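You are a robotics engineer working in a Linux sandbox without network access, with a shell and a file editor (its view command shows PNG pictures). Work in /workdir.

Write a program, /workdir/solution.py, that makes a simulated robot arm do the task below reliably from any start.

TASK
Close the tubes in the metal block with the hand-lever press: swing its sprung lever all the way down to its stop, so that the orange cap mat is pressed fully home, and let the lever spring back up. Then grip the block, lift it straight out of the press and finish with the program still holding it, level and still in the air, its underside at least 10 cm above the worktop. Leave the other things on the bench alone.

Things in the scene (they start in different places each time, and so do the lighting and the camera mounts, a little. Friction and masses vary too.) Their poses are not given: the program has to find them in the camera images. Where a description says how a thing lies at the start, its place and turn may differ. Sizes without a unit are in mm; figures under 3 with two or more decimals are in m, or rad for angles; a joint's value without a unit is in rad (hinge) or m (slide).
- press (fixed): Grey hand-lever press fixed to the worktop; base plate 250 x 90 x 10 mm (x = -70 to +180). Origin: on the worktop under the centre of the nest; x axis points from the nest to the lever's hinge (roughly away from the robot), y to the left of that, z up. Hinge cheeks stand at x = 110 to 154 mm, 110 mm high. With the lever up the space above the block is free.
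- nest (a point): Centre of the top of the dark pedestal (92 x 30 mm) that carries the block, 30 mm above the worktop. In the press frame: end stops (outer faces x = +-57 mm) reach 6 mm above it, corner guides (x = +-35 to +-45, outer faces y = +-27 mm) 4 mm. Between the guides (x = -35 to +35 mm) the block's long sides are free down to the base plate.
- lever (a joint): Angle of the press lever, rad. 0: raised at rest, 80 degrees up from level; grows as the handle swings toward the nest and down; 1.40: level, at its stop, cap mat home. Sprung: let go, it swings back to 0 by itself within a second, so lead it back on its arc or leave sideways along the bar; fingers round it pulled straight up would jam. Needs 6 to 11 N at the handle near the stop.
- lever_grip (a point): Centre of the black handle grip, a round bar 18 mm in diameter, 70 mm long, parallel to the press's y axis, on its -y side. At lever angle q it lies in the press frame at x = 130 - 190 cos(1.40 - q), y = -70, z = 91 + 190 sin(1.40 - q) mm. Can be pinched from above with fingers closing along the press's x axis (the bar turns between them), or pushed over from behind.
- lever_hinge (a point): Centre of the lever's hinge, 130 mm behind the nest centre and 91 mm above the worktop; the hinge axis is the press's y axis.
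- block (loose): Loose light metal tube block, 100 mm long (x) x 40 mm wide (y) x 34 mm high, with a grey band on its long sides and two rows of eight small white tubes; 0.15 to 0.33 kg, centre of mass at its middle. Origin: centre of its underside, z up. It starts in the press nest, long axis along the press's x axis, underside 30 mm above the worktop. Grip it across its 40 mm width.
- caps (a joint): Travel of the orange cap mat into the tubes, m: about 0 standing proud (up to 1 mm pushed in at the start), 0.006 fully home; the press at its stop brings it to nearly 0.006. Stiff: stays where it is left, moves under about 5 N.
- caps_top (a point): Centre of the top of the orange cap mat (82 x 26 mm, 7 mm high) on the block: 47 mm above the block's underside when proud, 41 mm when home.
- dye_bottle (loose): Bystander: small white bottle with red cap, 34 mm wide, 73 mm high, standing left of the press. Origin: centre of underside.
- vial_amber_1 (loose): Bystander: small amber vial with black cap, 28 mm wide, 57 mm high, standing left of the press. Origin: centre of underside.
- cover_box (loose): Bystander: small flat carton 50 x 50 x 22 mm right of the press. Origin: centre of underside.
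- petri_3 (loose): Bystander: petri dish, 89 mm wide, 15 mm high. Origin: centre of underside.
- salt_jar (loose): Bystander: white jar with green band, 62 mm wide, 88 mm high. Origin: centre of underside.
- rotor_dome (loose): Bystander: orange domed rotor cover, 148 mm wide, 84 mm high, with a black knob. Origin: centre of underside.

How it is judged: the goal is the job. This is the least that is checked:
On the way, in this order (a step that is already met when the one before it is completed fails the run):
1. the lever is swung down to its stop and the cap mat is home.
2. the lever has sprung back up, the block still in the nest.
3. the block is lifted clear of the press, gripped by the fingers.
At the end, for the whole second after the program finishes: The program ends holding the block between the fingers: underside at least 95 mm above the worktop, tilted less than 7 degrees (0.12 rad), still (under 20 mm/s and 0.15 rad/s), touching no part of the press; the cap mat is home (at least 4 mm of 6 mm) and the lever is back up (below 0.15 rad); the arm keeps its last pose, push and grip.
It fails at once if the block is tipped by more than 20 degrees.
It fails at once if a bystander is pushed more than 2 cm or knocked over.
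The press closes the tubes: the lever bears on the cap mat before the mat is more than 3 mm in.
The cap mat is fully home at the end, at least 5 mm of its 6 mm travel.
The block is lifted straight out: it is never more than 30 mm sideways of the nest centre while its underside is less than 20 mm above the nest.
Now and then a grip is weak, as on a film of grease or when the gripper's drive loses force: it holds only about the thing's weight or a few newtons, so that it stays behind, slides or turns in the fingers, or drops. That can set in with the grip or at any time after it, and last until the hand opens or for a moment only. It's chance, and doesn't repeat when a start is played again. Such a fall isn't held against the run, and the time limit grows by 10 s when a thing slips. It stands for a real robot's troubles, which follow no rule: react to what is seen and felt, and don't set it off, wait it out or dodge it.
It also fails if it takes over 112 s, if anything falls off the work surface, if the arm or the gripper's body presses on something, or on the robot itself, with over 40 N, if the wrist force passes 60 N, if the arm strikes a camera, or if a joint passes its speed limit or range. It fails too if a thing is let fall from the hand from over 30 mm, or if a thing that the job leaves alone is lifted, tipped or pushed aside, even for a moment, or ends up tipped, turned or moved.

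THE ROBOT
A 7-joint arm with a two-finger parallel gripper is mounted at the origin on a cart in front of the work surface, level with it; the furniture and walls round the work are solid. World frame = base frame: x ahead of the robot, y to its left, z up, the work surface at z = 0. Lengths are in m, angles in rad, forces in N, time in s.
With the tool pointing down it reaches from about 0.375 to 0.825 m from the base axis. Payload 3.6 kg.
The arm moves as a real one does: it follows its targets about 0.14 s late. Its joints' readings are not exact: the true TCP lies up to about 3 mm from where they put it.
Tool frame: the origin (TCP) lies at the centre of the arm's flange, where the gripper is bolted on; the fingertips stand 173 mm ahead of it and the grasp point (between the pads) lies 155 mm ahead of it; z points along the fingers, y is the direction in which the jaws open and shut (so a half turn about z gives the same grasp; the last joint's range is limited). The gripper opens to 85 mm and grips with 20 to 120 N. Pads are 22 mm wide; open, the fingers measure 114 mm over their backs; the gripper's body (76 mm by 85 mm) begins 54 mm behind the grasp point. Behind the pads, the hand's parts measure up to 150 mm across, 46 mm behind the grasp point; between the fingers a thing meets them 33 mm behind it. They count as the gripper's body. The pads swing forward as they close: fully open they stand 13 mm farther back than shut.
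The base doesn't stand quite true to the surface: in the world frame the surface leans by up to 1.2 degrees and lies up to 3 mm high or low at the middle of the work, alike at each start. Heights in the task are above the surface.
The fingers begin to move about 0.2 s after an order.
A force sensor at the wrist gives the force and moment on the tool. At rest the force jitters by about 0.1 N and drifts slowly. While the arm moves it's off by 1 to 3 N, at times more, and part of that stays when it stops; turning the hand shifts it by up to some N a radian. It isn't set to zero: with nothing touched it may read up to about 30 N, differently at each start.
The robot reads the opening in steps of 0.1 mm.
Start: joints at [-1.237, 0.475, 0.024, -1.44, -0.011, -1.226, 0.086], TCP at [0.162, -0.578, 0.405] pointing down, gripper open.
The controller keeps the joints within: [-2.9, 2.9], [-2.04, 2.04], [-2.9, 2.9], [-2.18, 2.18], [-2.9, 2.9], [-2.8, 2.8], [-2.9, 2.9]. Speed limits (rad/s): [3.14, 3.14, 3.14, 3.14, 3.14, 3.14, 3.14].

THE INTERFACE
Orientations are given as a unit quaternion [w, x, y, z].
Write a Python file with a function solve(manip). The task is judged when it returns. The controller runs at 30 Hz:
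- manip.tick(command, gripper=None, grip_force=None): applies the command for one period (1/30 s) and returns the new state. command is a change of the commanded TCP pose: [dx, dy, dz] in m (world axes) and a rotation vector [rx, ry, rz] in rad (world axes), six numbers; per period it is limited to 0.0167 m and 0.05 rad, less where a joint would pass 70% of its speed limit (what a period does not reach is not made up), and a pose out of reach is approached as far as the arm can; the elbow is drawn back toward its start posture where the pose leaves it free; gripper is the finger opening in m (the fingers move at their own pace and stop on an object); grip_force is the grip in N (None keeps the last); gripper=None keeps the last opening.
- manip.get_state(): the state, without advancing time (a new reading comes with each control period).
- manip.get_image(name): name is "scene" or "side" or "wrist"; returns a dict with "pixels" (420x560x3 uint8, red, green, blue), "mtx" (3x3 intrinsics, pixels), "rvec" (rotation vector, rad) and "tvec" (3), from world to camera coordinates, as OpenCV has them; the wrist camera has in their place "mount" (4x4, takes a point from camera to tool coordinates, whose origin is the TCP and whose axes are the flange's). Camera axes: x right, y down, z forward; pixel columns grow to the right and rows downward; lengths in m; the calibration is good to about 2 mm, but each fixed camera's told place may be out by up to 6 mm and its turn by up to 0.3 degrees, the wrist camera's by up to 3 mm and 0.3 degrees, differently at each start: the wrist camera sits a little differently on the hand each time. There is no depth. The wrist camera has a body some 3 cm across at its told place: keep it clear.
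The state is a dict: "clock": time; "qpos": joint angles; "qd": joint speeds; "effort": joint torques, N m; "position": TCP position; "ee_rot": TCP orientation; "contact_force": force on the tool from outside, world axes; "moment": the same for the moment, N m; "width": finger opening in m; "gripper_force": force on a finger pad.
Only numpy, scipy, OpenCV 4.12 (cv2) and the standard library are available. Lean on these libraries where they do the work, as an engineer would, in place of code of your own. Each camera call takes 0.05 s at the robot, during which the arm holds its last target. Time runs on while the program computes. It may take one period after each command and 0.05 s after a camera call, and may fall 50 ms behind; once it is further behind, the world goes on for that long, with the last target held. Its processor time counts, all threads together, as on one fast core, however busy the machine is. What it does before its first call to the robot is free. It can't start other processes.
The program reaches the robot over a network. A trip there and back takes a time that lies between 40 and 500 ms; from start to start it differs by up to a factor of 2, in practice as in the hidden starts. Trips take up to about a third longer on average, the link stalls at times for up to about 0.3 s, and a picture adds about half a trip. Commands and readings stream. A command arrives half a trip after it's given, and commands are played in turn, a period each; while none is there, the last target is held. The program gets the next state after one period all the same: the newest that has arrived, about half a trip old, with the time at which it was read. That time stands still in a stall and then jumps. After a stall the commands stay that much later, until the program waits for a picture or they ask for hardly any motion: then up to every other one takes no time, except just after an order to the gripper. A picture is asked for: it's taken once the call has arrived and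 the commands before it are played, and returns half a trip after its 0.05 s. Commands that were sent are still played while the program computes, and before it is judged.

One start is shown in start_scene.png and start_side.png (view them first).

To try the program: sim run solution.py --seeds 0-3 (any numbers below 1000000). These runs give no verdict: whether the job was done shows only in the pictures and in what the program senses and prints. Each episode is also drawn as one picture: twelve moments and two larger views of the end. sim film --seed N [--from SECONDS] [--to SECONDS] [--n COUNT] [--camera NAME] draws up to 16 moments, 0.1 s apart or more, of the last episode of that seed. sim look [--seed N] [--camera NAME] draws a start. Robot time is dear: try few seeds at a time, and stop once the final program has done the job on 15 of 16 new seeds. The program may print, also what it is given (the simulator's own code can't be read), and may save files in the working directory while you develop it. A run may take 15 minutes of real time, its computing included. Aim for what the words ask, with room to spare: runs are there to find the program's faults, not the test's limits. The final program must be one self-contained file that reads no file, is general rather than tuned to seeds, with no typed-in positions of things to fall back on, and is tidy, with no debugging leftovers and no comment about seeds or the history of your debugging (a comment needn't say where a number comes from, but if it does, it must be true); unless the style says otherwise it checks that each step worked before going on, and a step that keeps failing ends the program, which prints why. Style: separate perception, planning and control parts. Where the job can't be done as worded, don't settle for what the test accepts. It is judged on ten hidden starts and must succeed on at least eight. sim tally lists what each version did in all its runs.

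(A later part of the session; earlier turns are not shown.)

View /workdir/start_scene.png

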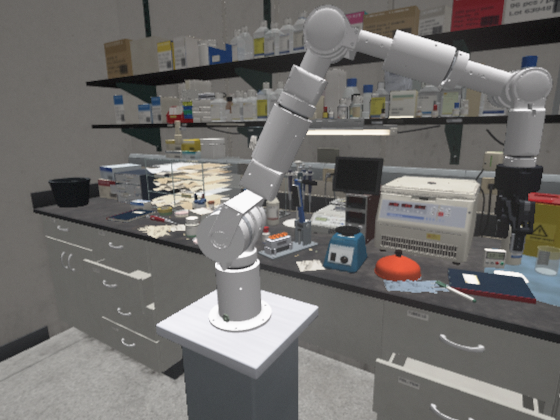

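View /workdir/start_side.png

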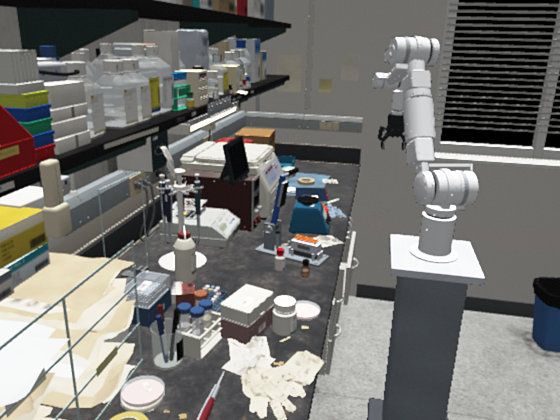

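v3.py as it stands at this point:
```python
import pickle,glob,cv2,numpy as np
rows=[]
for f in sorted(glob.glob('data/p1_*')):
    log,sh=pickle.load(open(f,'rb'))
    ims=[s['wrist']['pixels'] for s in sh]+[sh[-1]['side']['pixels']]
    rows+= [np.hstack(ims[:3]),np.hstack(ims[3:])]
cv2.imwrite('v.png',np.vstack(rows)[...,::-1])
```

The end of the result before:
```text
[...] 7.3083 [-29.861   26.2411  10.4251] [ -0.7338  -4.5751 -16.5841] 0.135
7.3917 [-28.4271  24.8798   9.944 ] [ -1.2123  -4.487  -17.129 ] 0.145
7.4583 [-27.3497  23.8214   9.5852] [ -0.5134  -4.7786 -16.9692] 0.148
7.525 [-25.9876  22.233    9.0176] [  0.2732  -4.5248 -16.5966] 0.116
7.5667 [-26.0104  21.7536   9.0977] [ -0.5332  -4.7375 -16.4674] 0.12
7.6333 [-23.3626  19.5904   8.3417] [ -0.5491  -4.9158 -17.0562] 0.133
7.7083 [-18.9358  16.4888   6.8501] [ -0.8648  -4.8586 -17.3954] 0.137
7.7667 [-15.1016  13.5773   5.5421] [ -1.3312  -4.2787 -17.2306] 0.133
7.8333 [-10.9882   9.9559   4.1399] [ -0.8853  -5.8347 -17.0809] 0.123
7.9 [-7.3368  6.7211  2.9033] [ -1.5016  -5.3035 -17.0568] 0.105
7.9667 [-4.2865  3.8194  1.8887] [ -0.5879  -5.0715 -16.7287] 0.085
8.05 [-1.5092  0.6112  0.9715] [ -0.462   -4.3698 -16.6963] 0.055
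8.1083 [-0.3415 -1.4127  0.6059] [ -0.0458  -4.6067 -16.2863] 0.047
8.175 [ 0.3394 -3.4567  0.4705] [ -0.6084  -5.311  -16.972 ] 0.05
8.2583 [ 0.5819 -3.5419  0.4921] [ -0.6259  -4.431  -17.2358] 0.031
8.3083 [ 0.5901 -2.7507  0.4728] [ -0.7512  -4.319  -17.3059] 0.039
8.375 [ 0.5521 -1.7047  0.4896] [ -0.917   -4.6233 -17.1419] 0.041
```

```bash
cd /workdir; cat > v3.py <<'E'
import pickle,glob,cv2,numpy as np
log,sh=pickle.load(open('data/p1_50371.pkl','rb'))
z=lambda a,k:cv2.resize(a,None,fx=k,fy=k,interpolation=cv2.INTER_CUBIC)
a=z(sh[1]['wrist']['pixels'][160:410,140:400],4); b=z(sh[4]['wrist']['pixels'][120:370,250:420],4)
cv2.imwrite('v.png',np.hstack([a,b])[...,::-1])
print(sh[1]['wrist']['pixels'][168:260,335].tolist())
E
python3 v3.py
```

View /workdir/v.png

```text
[[79, 78, 78], [79, 81, 80], [82, 81, 79], [80, 79, 77], [77, 82, 77], [96, 99, 98], [134, 141, 137], [163, 174, 170], [174, 185, 184], [178, 190, 189], [180, 191, 190], [180, 193, 192], [181, 191, 192], [183, 194, 194], [183, 193, 195], [183, 195, 194], [181, 193, 192], [181, 192, 190], [182, 193, 192], [178, 191, 191], [178, 189, 189], [182, 193, 192], [181, 192, 192], [180, 191, 191], [175, 186, 185], [178, 192, 189], [178, 188, 190], [177, 186, 186], [177, 188, 185], [176, 188, 188], [174, 186, 185], [138, 145, 145], [77, 80, 79], [92, 92, 87], [96, 97, 92], [82, 82, 79], [66, 65, 63], [61, 57, 58], [60, 60, 58], [80, 80, 76], [98, 98, 93], [105, 105, 102], [135, 132, 128], [187, 190, 186], [230, 232, 231], [239, 239, 239], [241, 241, 241], [238, 239, 238], [236, 237, 237], [237, 238, 238], [234, 234, 233], [203, 174, 158], [241, 144, 80], [254, 179, 76], [254, 191, 82], [254, 191, 83], [254, 189, 83], [254, 186, 78], [254, 190, 82], [254, 186, 78], [254, 191, 83], [254, 193, 83], [254, 195, 86], [254, 193, 85], [254, 194, 84], [254, 193, 84], [254, 193, 82], [254, 195, 85], [254, 186, 79], [252, 175, 76], [252, 170, 72], [253, 173, 71], [254, 190, 82], [254, 196, 86], [254, 197, 87], [254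, 200, 122], [244, 233, 227], [235, 235, 235], [214, 216, 212], [140, 142, 140], [95, 94, 91], [84, 84, 83], [79, 81, 78], [78, 79, 75], [82, 82, 77], [82, 81, 78], [83, 79, 77], [86, 85, 81], [88, 88, 84], [88, 85, 81], [93, 90, 88], [95, 92, 89]]
```

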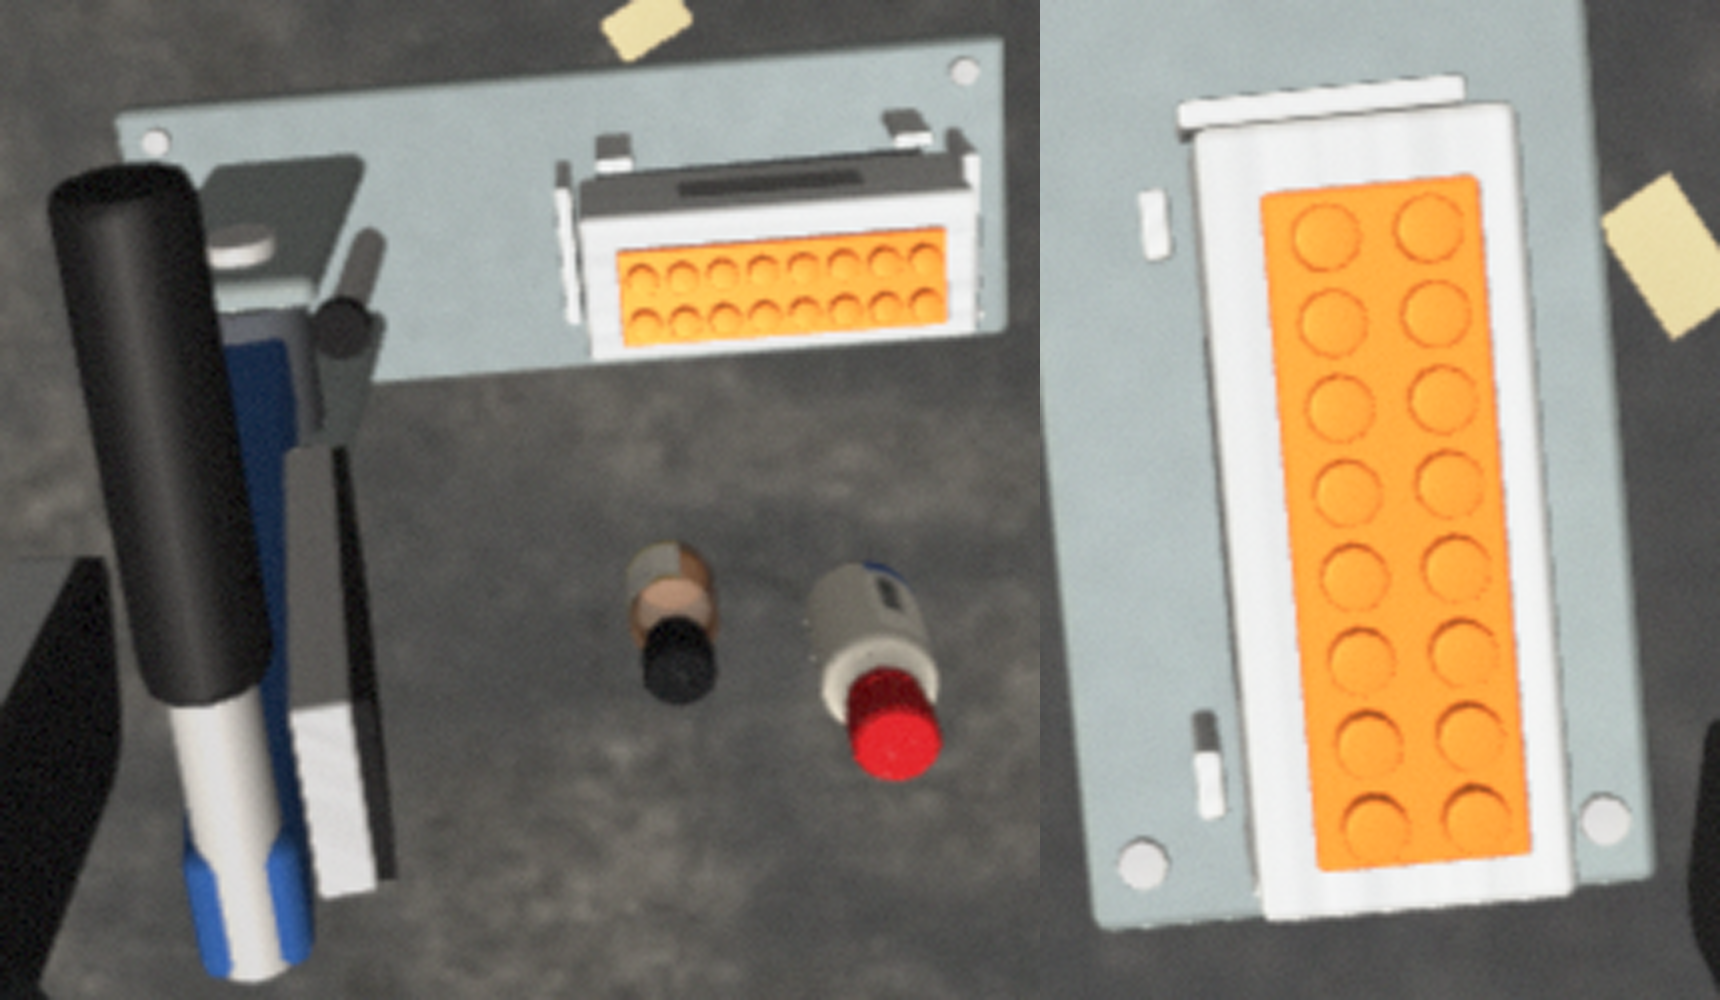

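```bash
cd /workdir; cat > part1.py <<'E'
"""Close the tubes with the hand-lever press, then lift the block out and hold it.

Parts: geometry, perception (pictures -> poses), planning (poses -> hand poses),
control (hand poses -> commands) and the job, which runs and checks the steps.
Units are m, rad, N and s. Poses are 4x4 matrices.
"""
import itertools
from dataclasses import dataclass

import cv2
import numpy as np
from scipy.ndimage import gaussian_filter1d, map_coordinates
from scipy.optimize import least_squares
from scipy.spatial.transform import Rotation


class StepFailed(Exception):
    """A step of the job did not work; the message says why."""


# =============================================================================
# Geometry
# =============================================================================

PLATE = (-0.070, 0.180, -0.045, 0.045)      # outlines: x from, x to, y from, y to
BLOCK = (-0.050, 0.050, -0.020, 0.020)
MAT = (-0.041, 0.041, -0.013, 0.013)
PLATE_TOP = 0.010
NEST_TOP = 0.030
BLOCK_HEIGHT = 0.034
SHEET_PROUD = 0.0425        # rim of the proud mat's sheet above the block's underside
MAT_TRAVEL = 0.006
HINGE = np.array([0.130, 0.0, 0.091])
LEVER_LENGTH = 0.190
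LEVER_STOP = 1.40
BAR_Y = -0.070
BAR_RADIUS = 0.009
GRASP_AHEAD = 0.155         # grasp point ahead of the TCP


def pose(position=(0, 0, 0), rotvec=(0, 0, 0)):
    matrix = np.eye(4)
    matrix[:3, :3] = cv2.Rodrigues(np.array(rotvec, float))[0]
    matrix[:3, 3] = position
    return matrix


def transform(matrix, points):
    return np.asarray(points) @ matrix[:3, :3].T + matrix[:3, 3]


def unit(vectors):
    return vectors / np.linalg.norm(vectors, axis=-1, keepdims=True)


def heading(matrix):
    """Direction of a pose's x axis, seen from above."""
    return np.arctan2(matrix[1, 0], matrix[0, 0])


def box(x, y, z):
    return np.array(list(itertools.product(x, y, z)))


def lever_frame(angle):
    """Lever in the press frame: origin at the hinge, the handle along -x."""
    return pose(HINGE, (0, LEVER_STOP - angle, 0))


def bar_centre(angle):
    """Centre of the handle grip in the press frame."""
    return transform(lever_frame(angle), (-LEVER_LENGTH, BAR_Y, 0))


# =============================================================================
# Perception
# =============================================================================

ORANGE = ((8, 110, 110), (26, 255, 255))    # HSV ranges
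BLUE = ((105, 120, 40), (122, 255, 255))


class View:
    """A picture and the pose of its camera. Wrist pictures need the hand's state."""

    def __init__(self, image, tool=None, opening=None):
        self.pixels = image["pixels"]
        self.mtx = np.asarray(image["mtx"], float)
        self.tool, self.opening = tool, opening
        if "mount" in image:
            self.camera = tool @ np.asarray(image["mount"], float)
        else:
            self.camera = np.linalg.inv(pose(np.ravel(image["tvec"]), image["rvec"]))

    def project(self, points, camera=None):
        camera = self.camera if camera is None else camera
        local = (points - camera[:3, 3]) @ camera[:3, :3] @ self.mtx.T
        return local[..., :2] / np.maximum(local[..., 2:], 0.005)

    def on_level(self, pixels, height):
        """World points where the rays through the pixels reach a height."""
        rays = np.c_[pixels, np.ones(len(pixels))] @ (self.camera[:3, :3] @ np.linalg.inv(self.mtx)).T
        eye = self.camera[:3, 3]
        return eye + rays * (height - eye[2]) / np.minimum(rays[:, 2:], -1e-6)

    def colour_mask(self, colour):
        return cv2.inRange(cv2.cvtColor(self.pixels, cv2.COLOR_RGB2HSV), *colour)

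    def blobs(self, colour, min_area):
        contours, _ = cv2.findContours(self.colour_mask(colour), cv2.RETR_EXTERNAL, cv2.CHAIN_APPROX_NONE)
        return [c[:, 0].astype(float) for c in contours if cv2.contourArea(c) >= min_area]

    def uncovered(self, pixels, solids, margin):
        """Which pixels are inside the picture and not hidden by the convex solids."""
        mask = np.zeros(self.pixels.shape[:2], np.uint8)
        mask[margin:-margin, margin:-margin] = 1
        for corners in solids:
            cv2.fillConvexPoly(mask, cv2.convexHull(self.project(corners).round().astype(np.int32)), 0)
        return sample(cv2.erode(mask, np.ones((5, 5), np.uint8)), pixels, order=0) > 0


def sample(image, pixels, order=1):
    return map_coordinates(image, [pixels[..., 1], pixels[..., 0]], order=order)


def lever_match(view, blue, press, angle):
    """Share of the lever's arm that falls on blue pixels."""
    line = np.outer(np.linspace(0.04, 0.17, 20), (-1, 0, 0))
    return np.mean(sample(blue, view.project(transform(press @ lever_frame(angle), line)), order=0) > 0)


def find_press_roughly(view):
    """Press pose from a fixed camera: a mat-sized orange patch with a blue lever behind it."""
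    blue = cv2.dilate(view.colour_mask(BLUE), np.ones((3, 3), np.uint8))
    best_score, best = 0.4, None
    for blob in view.blobs(ORANGE, 12):
        centre = view.on_level(blob.mean(0)[None], NEST_TOP + SHEET_PROUD)[0]
        span = np.ptp(blob[:, 0]) * np.linalg.norm(centre - view.camera[:3, 3]) / view.mtx[0, 0]
        if not (0.02 < span < 0.12 and 0.3 < np.hypot(*centre[:2]) < 0.8):
            continue
        for yaw in sorted(np.linspace(-0.8, 0.8, 17), key=abs):
            press = pose((*centre[:2], 0), (0, 0, yaw))
            score = lever_match(view, blue, press, 0.0)
            if score > best_score:
                best_score, best = score, press
    return best


def find_mat(view, near):
    """Press pose from the mat's rectangle in a wrist picture, or None."""
    for blob in view.blobs(ORANGE, 300):
        outline = view.on_level(blob, NEST_TOP + SHEET_PROUD)[:, :2]
        centre, size, degrees = cv2.minAreaRect((1000 * outline).astype(np.float32))
        centre = np.array(centre) / 1000
        if abs(max(size) - 82) < 10 and abs(min(size) - 26) < 8 and np.linalg.norm(centre - near[:2, 3]) < 0.12:
            yaw = np.radians(degrees + (90 if size[0] < size[1] else 0))
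            return pose((*centre, 0), (0, 0, (yaw + np.pi / 2) % np.pi - np.pi / 2))
    return None


@dataclass
class Scene:
    press: np.ndarray
    block: np.ndarray
    mat_travel: float


class SceneFitter:
    """Fits the outlines of base plate, block, mat and handle to wrist pictures.

    The error of the camera's mount is fitted with them: it shows because the
    pictures are taken with the hand turned different ways.
    """

    PRESS, BLOCK_IN_NEST, TRAVEL, MOUNT = slice(0, 6), slice(6, 9), 9, slice(10, 16)
    FIRST_SPREAD = np.r_[.02, .02, .005, .015, .015, .1, .002, .002, .03, .01, [.002] * 3, [.004] * 3]
    LATER_SPREAD = np.r_[.002, .002, .001, .002, .002, .005, .003, .003, .04, .01, [.0003] * 3, [.001] * 3]
    EDGE_NOISE = 1.0        # pixels
    MIN_EDGE_POINTS = 20

    def __init__(self, guess):
        self.guess = guess
        self.params = np.zeros(16)
        self.spread = self.FIRST_SPREAD

    def fit(self, views):
        """The scene as the views show it, or None if the model does not match them."""
        params = self.params
        for reach in (12, 6, 3):
            edges = [(view, self._find_edges(view, params, reach)) for view in views]
            params = self._solve(edges, params)
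        misses = self._misses(edges, params)
        for part in ("plate", "block", "mat"):
            close = np.abs(misses[part]) < 1.5
            if close.sum() < self.MIN_EDGE_POINTS or close.mean() < 0.6:
                return None
        self.params, self.spread = params, self.LATER_SPREAD
        frames, _ = self._frames(params)
        return Scene(frames["plate"], frames["block"], params[self.TRAVEL])

    def _frames(self, params):
        press = self.guess @ pose(*params[self.PRESS].reshape(2, 3))
        x, y, yaw = params[self.BLOCK_IN_NEST]
        block = press @ pose((x, y, NEST_TOP), (0, 0, yaw))
        mat = block @ pose((0, 0, SHEET_PROUD - params[self.TRAVEL]))
        return dict(plate=press, block=block, mat=mat, bar=press), pose(*params[self.MOUNT].reshape(2, 3))

    def _misses(self, edges, params):
        """Per part, how many pixels each model point lies off the edge found for it."""
        frames, mount = self._frames(params)
        misses = {part: [] for part in frames}
        for view, found in edges:
            for part, (points, targets, normals) in found.items():
                pixels = view.project(transform(frames[part], points), view.camera @ mount)
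                misses[part].append(np.sum((pixels - targets) * normals, axis=1))
        return {part: np.concatenate(values) for part, values in misses.items()}

    def _solve(self, edges, start):
        def residuals(scaled):
            misses = self._misses(edges, self.params + scaled * self.spread)
            errors = np.concatenate(list(misses.values())) / self.EDGE_NOISE
            return np.r_[np.sign(errors) * np.sqrt(np.log1p(errors ** 2)), scaled]     # Cauchy loss on edges

        result = least_squares(residuals, (start - self.params) / self.spread, max_nfev=15, ftol=1e-3)
        return self.params + result.x * self.spread

    def _find_edges(self, view, params, reach):
        frames, mount = self._frames(params)
        camera, press = view.camera @ mount, frames["plate"]
        lever, half = press @ lever_frame(0.0), view.opening / 2
        fingers = [transform(view.tool, box((-.014, .014), (s * half, s * (half + .03)), (.11, .173)))
                   for s in (-1, 1)]
        overhead = fingers + [transform(lever, box((-.202, 0), (-.018, .018), (-.022, .011))),
                              transform(lever, box((-.202, -.178), (-.108, 0), (-.012, .012)))]
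        on_plate = [transform(press, box((-.058, .058), (-.028, .028), (.010, .066))),
                    transform(press, box((.075, .156), (-.032, .032), (.010, .112)))]
        mat = [transform(frames["mat"], box(MAT[:2], MAT[2:], (-.002, .003)))]
        rgb = view.pixels.astype(np.float32)
        grey = cv2.cvtColor(rgb, cv2.COLOR_RGB2GRAY)
        eye = transform(np.linalg.inv(press), camera[:3, 3])
        parts = dict(   # outline, a picture that is brighter inside it, what may hide it
            plate=(self._rectangle(PLATE, PLATE_TOP, .008), grey, overhead + on_plate),
            block=(self._rectangle(BLOCK, BLOCK_HEIGHT, .004), grey, overhead + mat),
            mat=(self._rectangle(MAT, 0.0, .004), -rgb[..., 2], overhead),
            bar=(self._bar_outline(eye), -np.minimum(grey, 110), fingers))
        found = {}
        for part, ((points, along, outward), image, solids) in parts.items():
            pixels, ahead, outside = (view.project(transform(frames[part], points + 1e-3 * step), camera)
                                      for step in (0, along, outward))
            normals = unit((ahead - pixels)[:, ::-1] * (1, -1))
            normals *= np.sign(np.sum(normals * (outside - pixels), axis=1, keepdims=True))
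            offsets, good = self._steepest_drop(image, pixels, normals, reach)
            good &= view.uncovered(pixels, solids, reach + 2)
            found[part] = points[good], (pixels + offsets[:, None] * normals)[good], normals[good]
        return found

    @staticmethod
    def _steepest_drop(image, pixels, normals, reach, step=0.2):
        """Where the image falls fastest along each normal, and whether that is a clear edge."""
        offsets = np.arange(-reach, reach + step / 2, step)
        profiles = sample(image, pixels[:, None] + offsets[:, None] * normals[:, None])
        drop = -gaussian_filter1d(profiles, 0.7 / step, axis=1, order=1, mode="nearest") / step
        return offsets[drop.argmax(axis=1)], drop.max(axis=1) > 6

    @staticmethod
    def _rectangle(outline, height, spacing):
        """Points on a level rectangle, with the directions along and out of it."""
        x0, x1, y0, y1 = outline
        corners = np.array([(x0, y0, height), (x1, y0, height), (x1, y1, height), (x0, y1, height)])
        points, along = [], []
        for a, b in zip(corners, np.roll(corners, -1, axis=0)):
            side = np.linspace(a, b, int(np.linalg.norm(b - a) / spacing) + 2)[1:-1]
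            points.extend(side)
            along.extend([unit(b - a)] * len(side))
        return np.array(points), np.array(along), np.cross(along, (0, 0, 1))

    @staticmethod
    def _bar_outline(eye):
        """The same for the two long edges of the raised handle, seen from the eye."""
        axis = np.array([0.0, 1.0, 0.0])
        centres = bar_centre(0.0) + np.outer(np.linspace(-.028, .028, 15), axis)
        outward = np.repeat(np.outer((1, -1), unit(np.cross(axis, eye - centres[0]))), len(centres), axis=0)
        return np.tile(centres, (2, 1)) + BAR_RADIUS * outward, np.tile(axis, (len(outward), 1)), outward


E
cat > t1.py <<'E'
from part1 import *
import pickle,glob,time
np.set_printoptions(precision=2,suppress=True,linewidth=200)
def tp(s): return pose(s['position'],Rotation.from_quat(np.roll(s['ee_rot'],-1)).as_rotvec())
def draw(F,views):
    out=[]
    for v in views:
        e=F._find_edges(v,F.params,3); m=F._misses([(v,e)],F.params); im=cv2.resize(v.pixels,None,fx=1.5,fy=1.5)
        print('   ',{k:(len(x),round(float(np.median(x)),2),round(float(x.std()),2)) for k,x in m.items() if len(x)})
        for k in e:
            for t,r in zip(e[k][1],m[k]): cv2.circle(im,tuple(((t+.5)*1.5).astype(int).tolist()),1,(0,255,0) if abs(r)<1 else (255,0,0),-1)
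        out.append(im)
    return out
if __name__=='__main__':
  for f in sorted(glob.glob('data/p0_*')):
    d=pickle.load(open(f,'rb'))
    for n in('side','scene'):
        p=find_press_roughly(View(d[n])); print(n,None if p is None else (p[:3,3]*1e3,heading(p)))
  rows=[]
  for f in sorted(glob.glob('data/p1_*')):
    log,sh=pickle.load(open(f,'rb'))
    V=[View(s['wrist'],tp(s['state']),s['state']['width']) for s in sh]
    g=find_mat(V[0],find_press_roughly(View(sh[0]['side'])))
    for idx in ([0,1],[0,2],[1,3],[0,1,2,3,4]):
        F=SceneFitter(g);t=time.time();s=F.fit([V[i] for i in idx]);print(idx,round(time.time()-t,2),F.params*1e3, s and transform(s.press,bar_centre(0))*1e3)
    o=draw(F,V);rows.append(np.vstack([o[0],o[1],o[3]]))
  cv2.imwrite('v.png',np.hstack(rows)[...,::-1])
E
python3 t1.py
```

View /workdir/v.png

```text
side (array([501.93, 146.58,   0.  ]), np.float64(0.0))
scene None
side (array([458.59, 188.64,   0.  ]), np.float64(0.0))
scene None
side (array([426.45, 249.53,   0.  ]), np.float64(0.0))
scene None
side (array([453.41, 153.71,   0.  ]), np.float64(0.0))
scene (array([445.91, 172.99,   0.  ]), np.float64(-0.4))
[0, 1] 0.29 [ -0.82   2.29  -3.11 -16.32  25.39   1.76  -1.53  -0.87  -7.33   1.31  -0.03   0.12  -0.47  -2.43   0.46  13.58] [537.43  83.41 273.66]
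[0, 2] 0.27 [ 0.18  1.57 -6.35 -2.28 26.88 17.68 -1.64  0.02 -8.89  0.71 -0.21 -0.17 -1.13  1.61 -1.29 -0.38] [539.12  79.9  269.3 ]
[1, 3] 0.27 [  0.1    1.18  -5.02 -10.02  18.95  14.9   -1.36  -0.5   -8.71   0.14  -0.54   1.05  -0.64   1.45  -1.14   0.39] [537.08  81.91 271.98]
[0, 1, 2, 3, 4] 0.73 [  0.93   0.63  -1.94 -25.58  22.94   0.55  -1.49  -1.43  -8.53   0.21  -0.21   0.69  -3.03   1.52  -1.62  15.1 ] [538.59  83.94 275.68]
    {'plate': (34, 0.0, 0.13), 'block': (47, 0.2, 0.5), 'mat': (52, -0.2, 0.14), 'bar': (30, 0.0, 0.38)}
    {'plate': (46, 0.0, 0.23), 'block': (46, 0.2, 0.14), 'mat': (52, -0.2, 0.22), 'bar': (29, 0.0, 0.52)}
    {'plate': (43, 0.6, 0.29), 'block': (70, 0.6, 0.42), 'mat': (52, 0.0, 0.23), 'bar': (16, -0.2, 0.53)}
    {'plate': (48, 0.4, 0.35), 'block': (70, 0.2, 0.69), 'mat': (52, -0.4, 0.48)}
    {'plate': (44, 0.0, 0.3), 'block': (69, 0.6, 0.8), 'mat': (52, -0.6, 0.67)}
[0, 1] 0.2 [-1.29  3.26 -5.36 -5.78 28.7   3.07 -0.14 -1.3  -5.    1.84 -0.03  0.17 -0.83 -1.05 -1.11  8.79] [605.97  59.82 270.35]
[0, 2] 0.22 [ 0.4  -0.   -9.2   1.75 37.65 14.29 -0.49 -0.6  -6.68  0.07 -1.18 -1.94 -2.21  1.78 -2.64 -0.71] [611.23  56.07 265.02]
[1, 3] 0.32 [ 0.98  0.08 -7.22 10.65 25.85 13.47 -0.61 -0.07 -7.35  0.43 -1.33 -1.07 -1.57  2.1  -3.59 -1.1 ] [608.74  53.36 267.63]
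[0, 1, 2, 3, 4] 0.66 [ 0.71 -0.36 -7.14  2.   30.15  1.92 -0.52 -0.46 -8.01 -0.16 -1.44 -1.72 -1.1   2.32 -2.61 10.56] [608.78  54.14 267.88]
    {'plate': (52, 0.2, 0.43), 'block': (70, 0.4, 0.69), 'mat': (52, 0.0, 0.38), 'bar': (30, 0.4, 0.7)}
    {'plate': (32, 0.4, 0.22), 'block': (70, 0.3, 0.41), 'mat': (52, 0.0, 0.4), 'bar': (21, -0.6, 0.56)}
    {'plate': (46, 0.4, 0.18), 'block': (70, 0.6, 0.56), 'mat': (52, 0.0, 0.17)}
    {'plate': (47, 0.2, 0.28), 'block': (70, 0.3, 0.52), 'mat': (52, -0.2, 0.36)}
    {'plate': (43, 0.2, 0.34), 'block': (70, 0.2, 0.62), 'mat': (52, -0.4, 0.44)}
```

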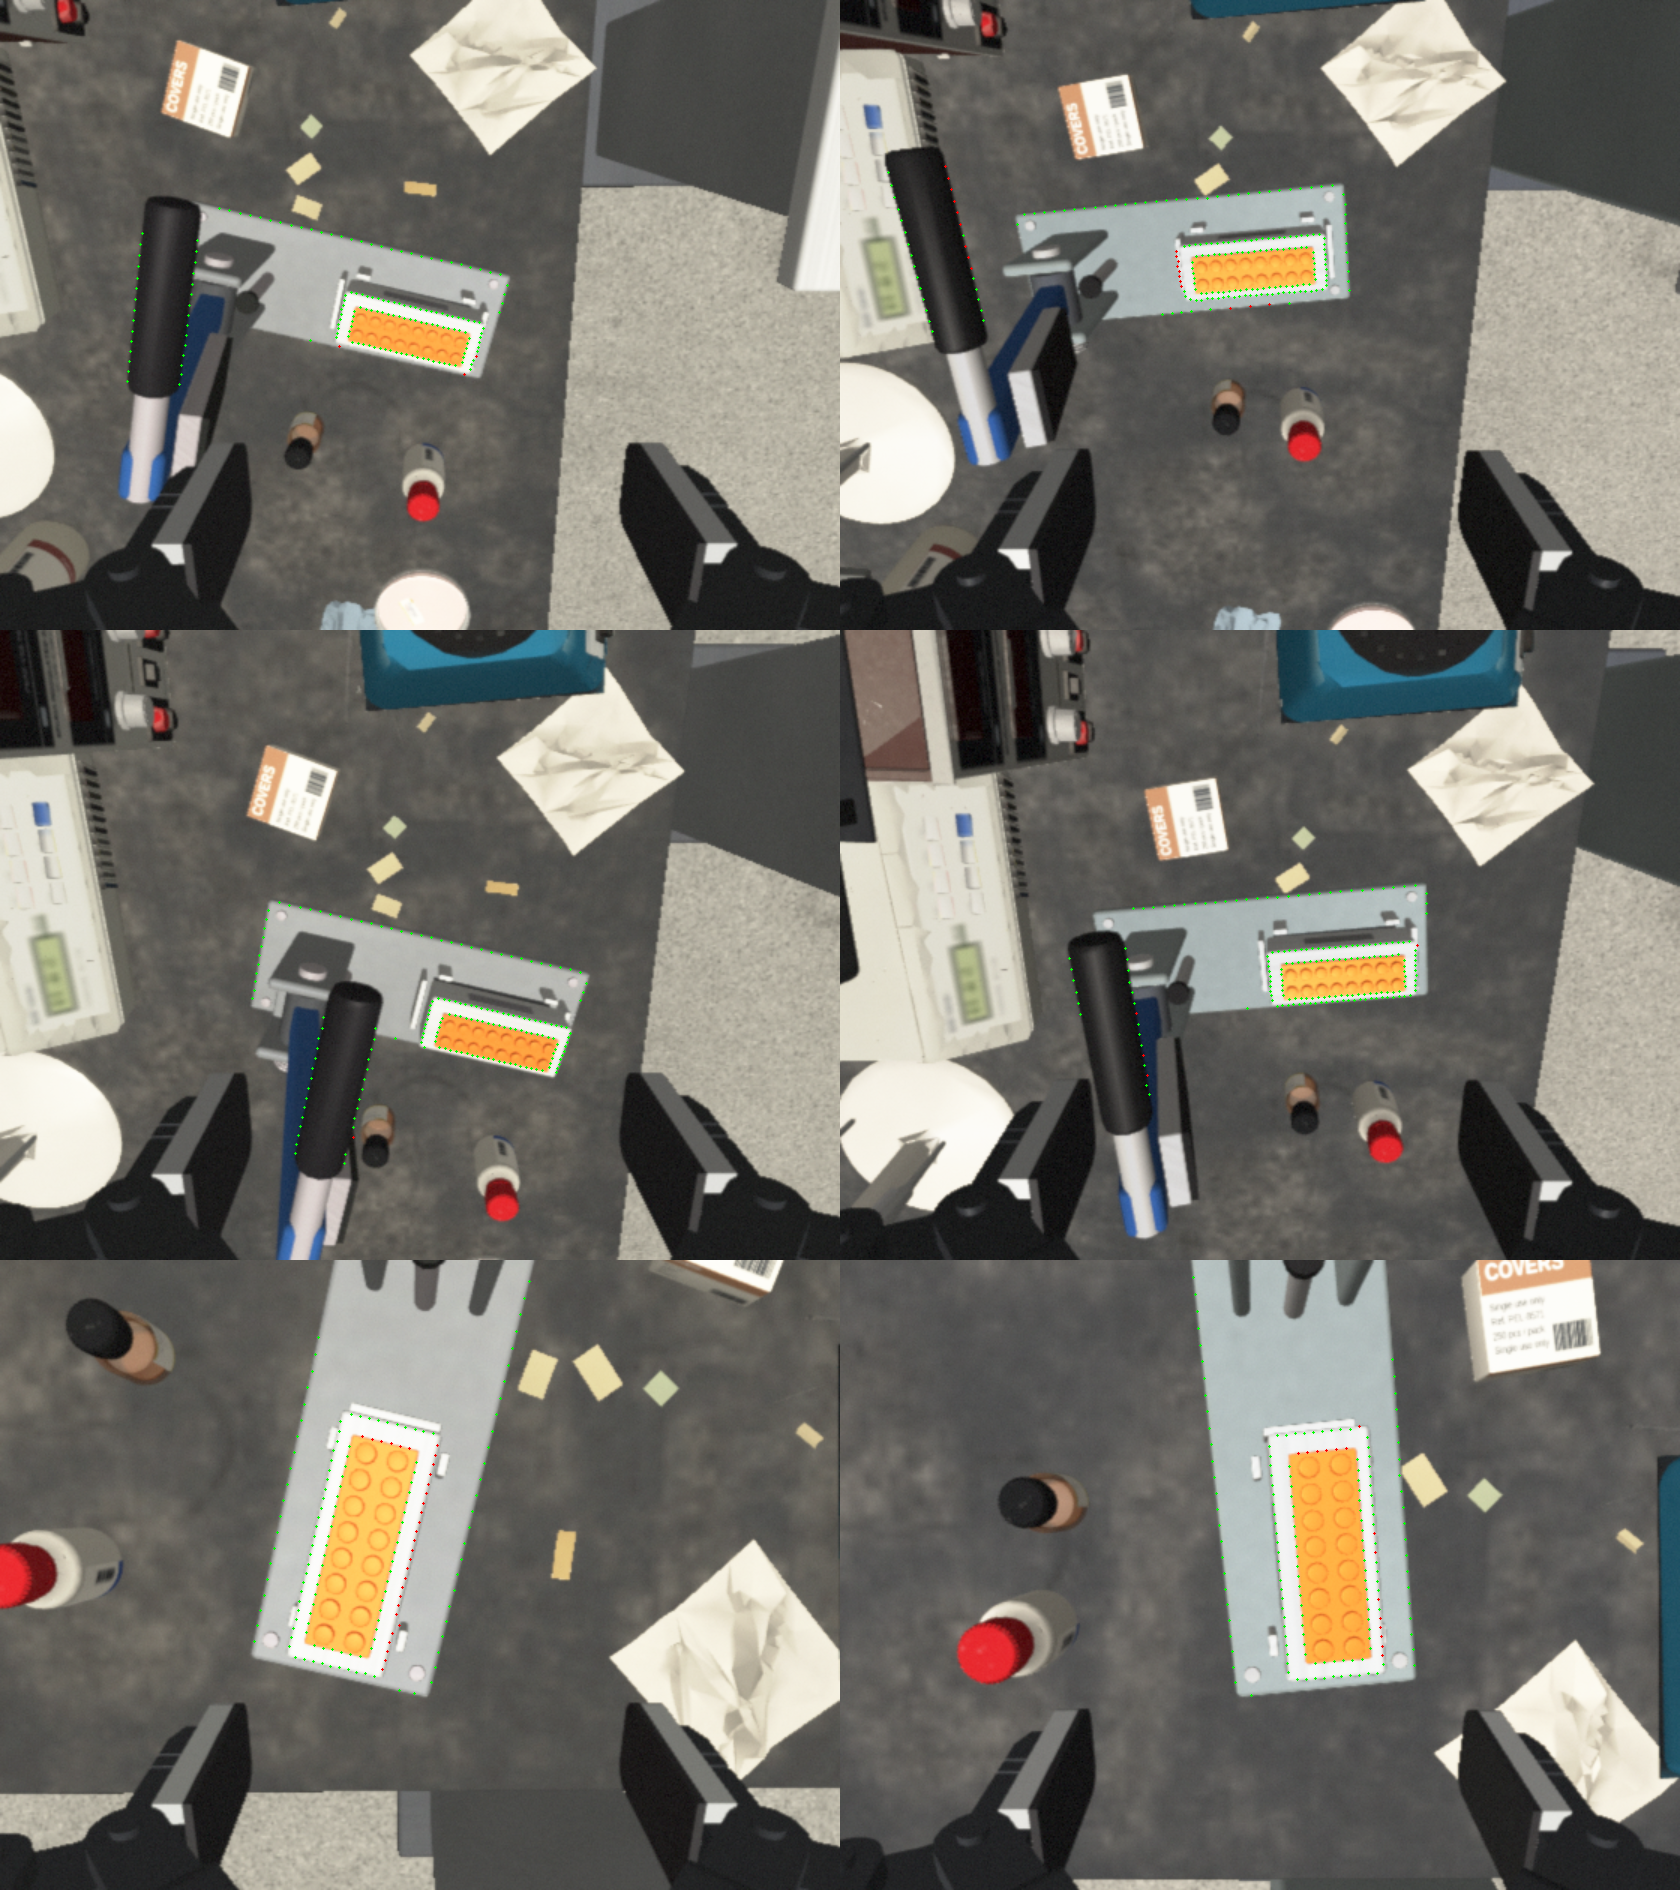

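```bash
cd /workdir; cat > t2.py <<'E'
from t1 import *
def extra(F,V,use):
    E=[(v,F._find_edges(v,F.params,3)) for v in V]; n=len(V)
    sp=np.r_[F.FIRST_SPREAD, .01*('f' in use), .1*('k' in use), [3.*('c' in use)]*2,[.5*('b' in use)]*4, [.0005*('m' in use)]*4, np.tile([.0005]*3+[.001,.001,.003],n)*('v' in use)]
    sp[15]=.01
    def res(z,raw=False):
        p=z*sp; fr,mt=F._frames(p[:16]); o=[]
        for i,(v,e) in enumerate(E):
            cam=v.tool@pose(*p[28+6*i:34+6*i].reshape(2,3))@np.linalg.inv(v.tool)@v.camera@mt
            for j,(k,(pts,t,nn)) in enumerate(e.items()):
                L=transform(np.linalg.inv(cam)@fr[k],pts); u=L[:,:2]/L[:,2:]
                u=u*(1+p[17]*(u**2).sum(1,keepdims=True))*(1+p[16])*v.mtx[0,0]+v.mtx[:2,2]+p[18:20]
                o.append(((u-t)*nn).sum(1)+p[20+j]+p[24+j]*430/L[:,2])
        e=np.concatenate(o)
        if raw: return e
        e=e/.5
        return np.r_[np.sign(e)*np.sqrt(np.log1p(e*e)),z]
    z0=np.zeros(len(sp)); z0[:16]=F.params/sp[:16]
    r=least_squares(res,z0,ftol=1e-4);p=r.x*sp;P=F._frames(p[:16])[0]['plate']
    print('%-6s'%use,round(r.cost),'nest',P[:3,3]*1e3,'up',P[:2,2]*1e3,'yaw %.1f'%(heading(P)*1e3),'bar',transform(P,bar_centre(0))*1e3,'mat %.1f'%(p[9]*1e3),'mount',p[10:16]*1e3,'fk',p[16:18]*100,p[18:24],p[24:28]*1e3)
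    return p
if __name__=='__main__':
 for f in sorted(glob.glob('data/p1_*')):
    log,sh=pickle.load(open(f,'rb'))
    V=[View(s['wrist'],tp(s['state']),s['state']['width']) for s in sh]
    F=SceneFitter(find_mat(V[0],find_press_roughly(View(sh[0]['side']))));F.fit(V)
    for use in ('','bm','bmk','bmf','bmfk','bmfkc','bmv','bmfkv'): p=extra(F,V,use)
    print(p[28:].reshape(-1,6)*1e3)
E
python3 t2.py
```

```text
       229 nest [453.24 170.22  -0.99] up [29.26 19.65] yaw -249.2 bar [538.82  83.77 276.61] mat 0.3 mount [ 0.04  0.44 -4.24  0.58 -2.68 18.38] fk [0. 0.] [0. 0. 0. 0. 0. 0.] [0. 0. 0. 0.]
bm     130 nest [452.7  169.69   0.43] up [20.63 -9.63] yaw -250.1 bar [535.75  75.01 276.11] mat -0.2 mount [ 0.68  0.82 -2.46  1.07 -3.18 19.61] fk [-0. -0.] [ 0.   -0.   -0.63 -0.23 -0.1  -0.2 ] [-0.23 -0.48 -0.02  0.08]
bmk    127 nest [452.79 169.72  -0.13] up [21.24 -7.3 ] yaw -250.7 bar [535.96  75.64 275.72] mat -0.2 mount [ 0.61  0.92 -1.2   1.62 -3.2  19.94] fk [ 0.   -2.34] [ 0.    0.   -0.52 -0.16 -0.05 -0.07] [-0.34 -0.57 -0.08  0.02]
bmf    129 nest [452.67 169.82   1.15] up [ 20.92 -10.57] yaw -249.3 bar [535.88  74.95 276.72] mat -0.1 mount [ 0.43  0.54 -2.17 -0.17 -2.7  18.79] fk [-0.38  0.  ] [ 0.    0.   -0.49 -0.07 -0.04 -0.24] [-0.32 -0.57 -0.06  0.1 ]
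bmfk   125 nest [452.77 169.92   0.64] up [21.77 -8.01] yaw -249.6 bar [536.19  75.73 276.38] mat 0.0 mount [ 0.23  0.57 -0.41  0.13 -2.5  18.85] fk [-0.53 -2.84] [-0.   -0.   -0.29  0.1   0.06 -0.12] [-0.48 -0.73 -0.15  0.04]
bmfkc  123 nest [452.87 170.03   1.93] up [22.52 -6.28] yaw -249.1 bar [536.54  76.36 277.77] mat 0.2 mount [ 0.03  0.1  -1.13  3.47 -6.24 18.35] fk [-0.78 -2.22] [-1.77 -2.32 -0.22  0.21  0.11 -0.15] [-0.49 -0.77 -0.15  0.05]
bmv    65 nest [451.62 169.9   -0.67] up [21.77  0.24] yaw -237.6 bar [536.15  78.94 275.81] mat 0.2 mount [-0.37  1.36 -0.35  1.53  0.03  7.2 ] fk [-0. -0.] [ 0.   -0.   -0.41  0.11  0.03 -0.13] [-0.58 -0.79 -0.15 -0.04]
bmfkv  63 nest [451.69 169.84   0.25] up [20.64 -0.81] yaw -237.1 bar [535.95  78.62 276.73] mat 0.3 mount [-0.15  1.34  0.03  1.05 -0.44  6.59] fk [-0.51  0.51] [ 0.   -0.   -0.22  0.23  0.1  -0.11] [-0.67 -0.86 -0.19 -0.08]
[[ 0.34 -0.03  0.13  0.2   0.56  0.07]
 [-0.36  0.01  0.23  0.07 -0.45 -0.9 ]
 [ 0.09  0.23 -0.52 -0.22  0.2   0.57]
 [-0.09  0.1  -0.05 -0.25 -0.27  0.23]
 [-0.06 -0.31  0.17  0.21  0.02  0.63]]
       254 nest [497.04 115.21  -6.96] up [30.37  1.3 ] yaw 85.0 bar [608.74  54.11 268.09] mat 0.3 mount [-1.13 -1.74 -1.42  2.6  -3.64 12.18] fk [0. 0.] [0. 0. 0. 0. 0. 0.] [0. 0. 0. 0.]
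bm     130 nest [496.4  115.03  -3.26] up [ 30.16 -22.4 ] yaw 84.4 bar [607.96  47.3  270.29] mat 0.5 mount [-0.23 -1.61 -1.71  0.72 -4.58 13.46] fk [ 0. -0.] [-0.   -0.   -0.68 -0.15 -0.17 -0.14] [-0.13 -0.45  0.07 -0.05]
bmk    126 nest [496.23 115.08  -4.07] up [ 30.19 -24.53] yaw 85.9 bar [607.89  46.91 269.33] mat 0.4 mount [-0.53 -1.3  -1.98  1.76 -3.84 12.06] fk [-0.    3.59] [-0.   -0.   -0.79 -0.25 -0.23 -0.18] [ 0.   -0.34  0.14 -0.35]
bmf    122 nest [496.32 115.19  -1.95] up [ 29.21 -20.5 ] yaw 86.5 bar [607.75  48.2  271.83] mat 0.6 mount [-0.44 -1.98 -0.07 -1.75 -4.48 11.22] fk [-1.08  0.  ] [ 0.    0.   -0.33  0.16  0.07 -0.19] [-0.34 -0.66 -0.09 -0.12]
bmfk   117 nest [496.23 115.24  -3.02] up [ 29.08 -23.84] yaw 88.2 bar [607.73  47.49 270.55] mat 0.4 mount [-0.75 -1.61 -0.12 -0.36 -3.66  9.63] fk [-1.1   3.76] [ 0.    0.   -0.43  0.06  0.01 -0.2 ] [-0.21 -0.55 -0.02 -0.41]
bmfkc  116 nest [496.17 115.19  -3.74] up [ 29.6  -24.71] yaw 88.0 bar [607.8   47.19 269.71] mat 0.4 mount [-0.72 -1.41  0.73 -3.09 -4.39  9.72] fk [-1.13  3.64] [-0.33  1.62 -0.46  0.02 -0.01 -0.19] [-0.19 -0.53 -0.01 -0.4 ]
bmv    113 nest [496.81 115.15  -3.45] up [ 27.1  -28.09] yaw 91.3 bar [607.95  46.56 270.05] mat 0.4 mount [ 0.47 -2.08 -1.66 -0.86 -6.4   5.67] fk [-0.  0.] [ 0.    0.   -0.68 -0.22 -0.23 -0.12] [-0.09 -0.4   0.12 -0.03]
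bmfkv  103 nest [496.53 115.17  -2.72] up [ 26.53 -31.83] yaw 93.0 bar [607.61  45.72 270.6 ] mat 0.4 mount [ 0.22 -1.72 -0.88 -0.92 -5.89  4.21] fk [-1.08  4.83] [ 0.    0.   -0.51 -0.07 -0.08 -0.2 ] [-0.08 -0.44  0.06 -0.43]
[[ 0.15  0.12  0.11  0.18  0.07  1.87]
 [-0.1  -0.06  0.09  0.25  0.19 -0.24]
 [ 0.05  0.19 -0.16 -0.81  0.07  0.89]
 [-0.08 -0.03  0.1  -0.09 -0.18 -0.33]
 [ 0.11 -0.2  -0.16  0.8  -0.19 -0.72]]
```

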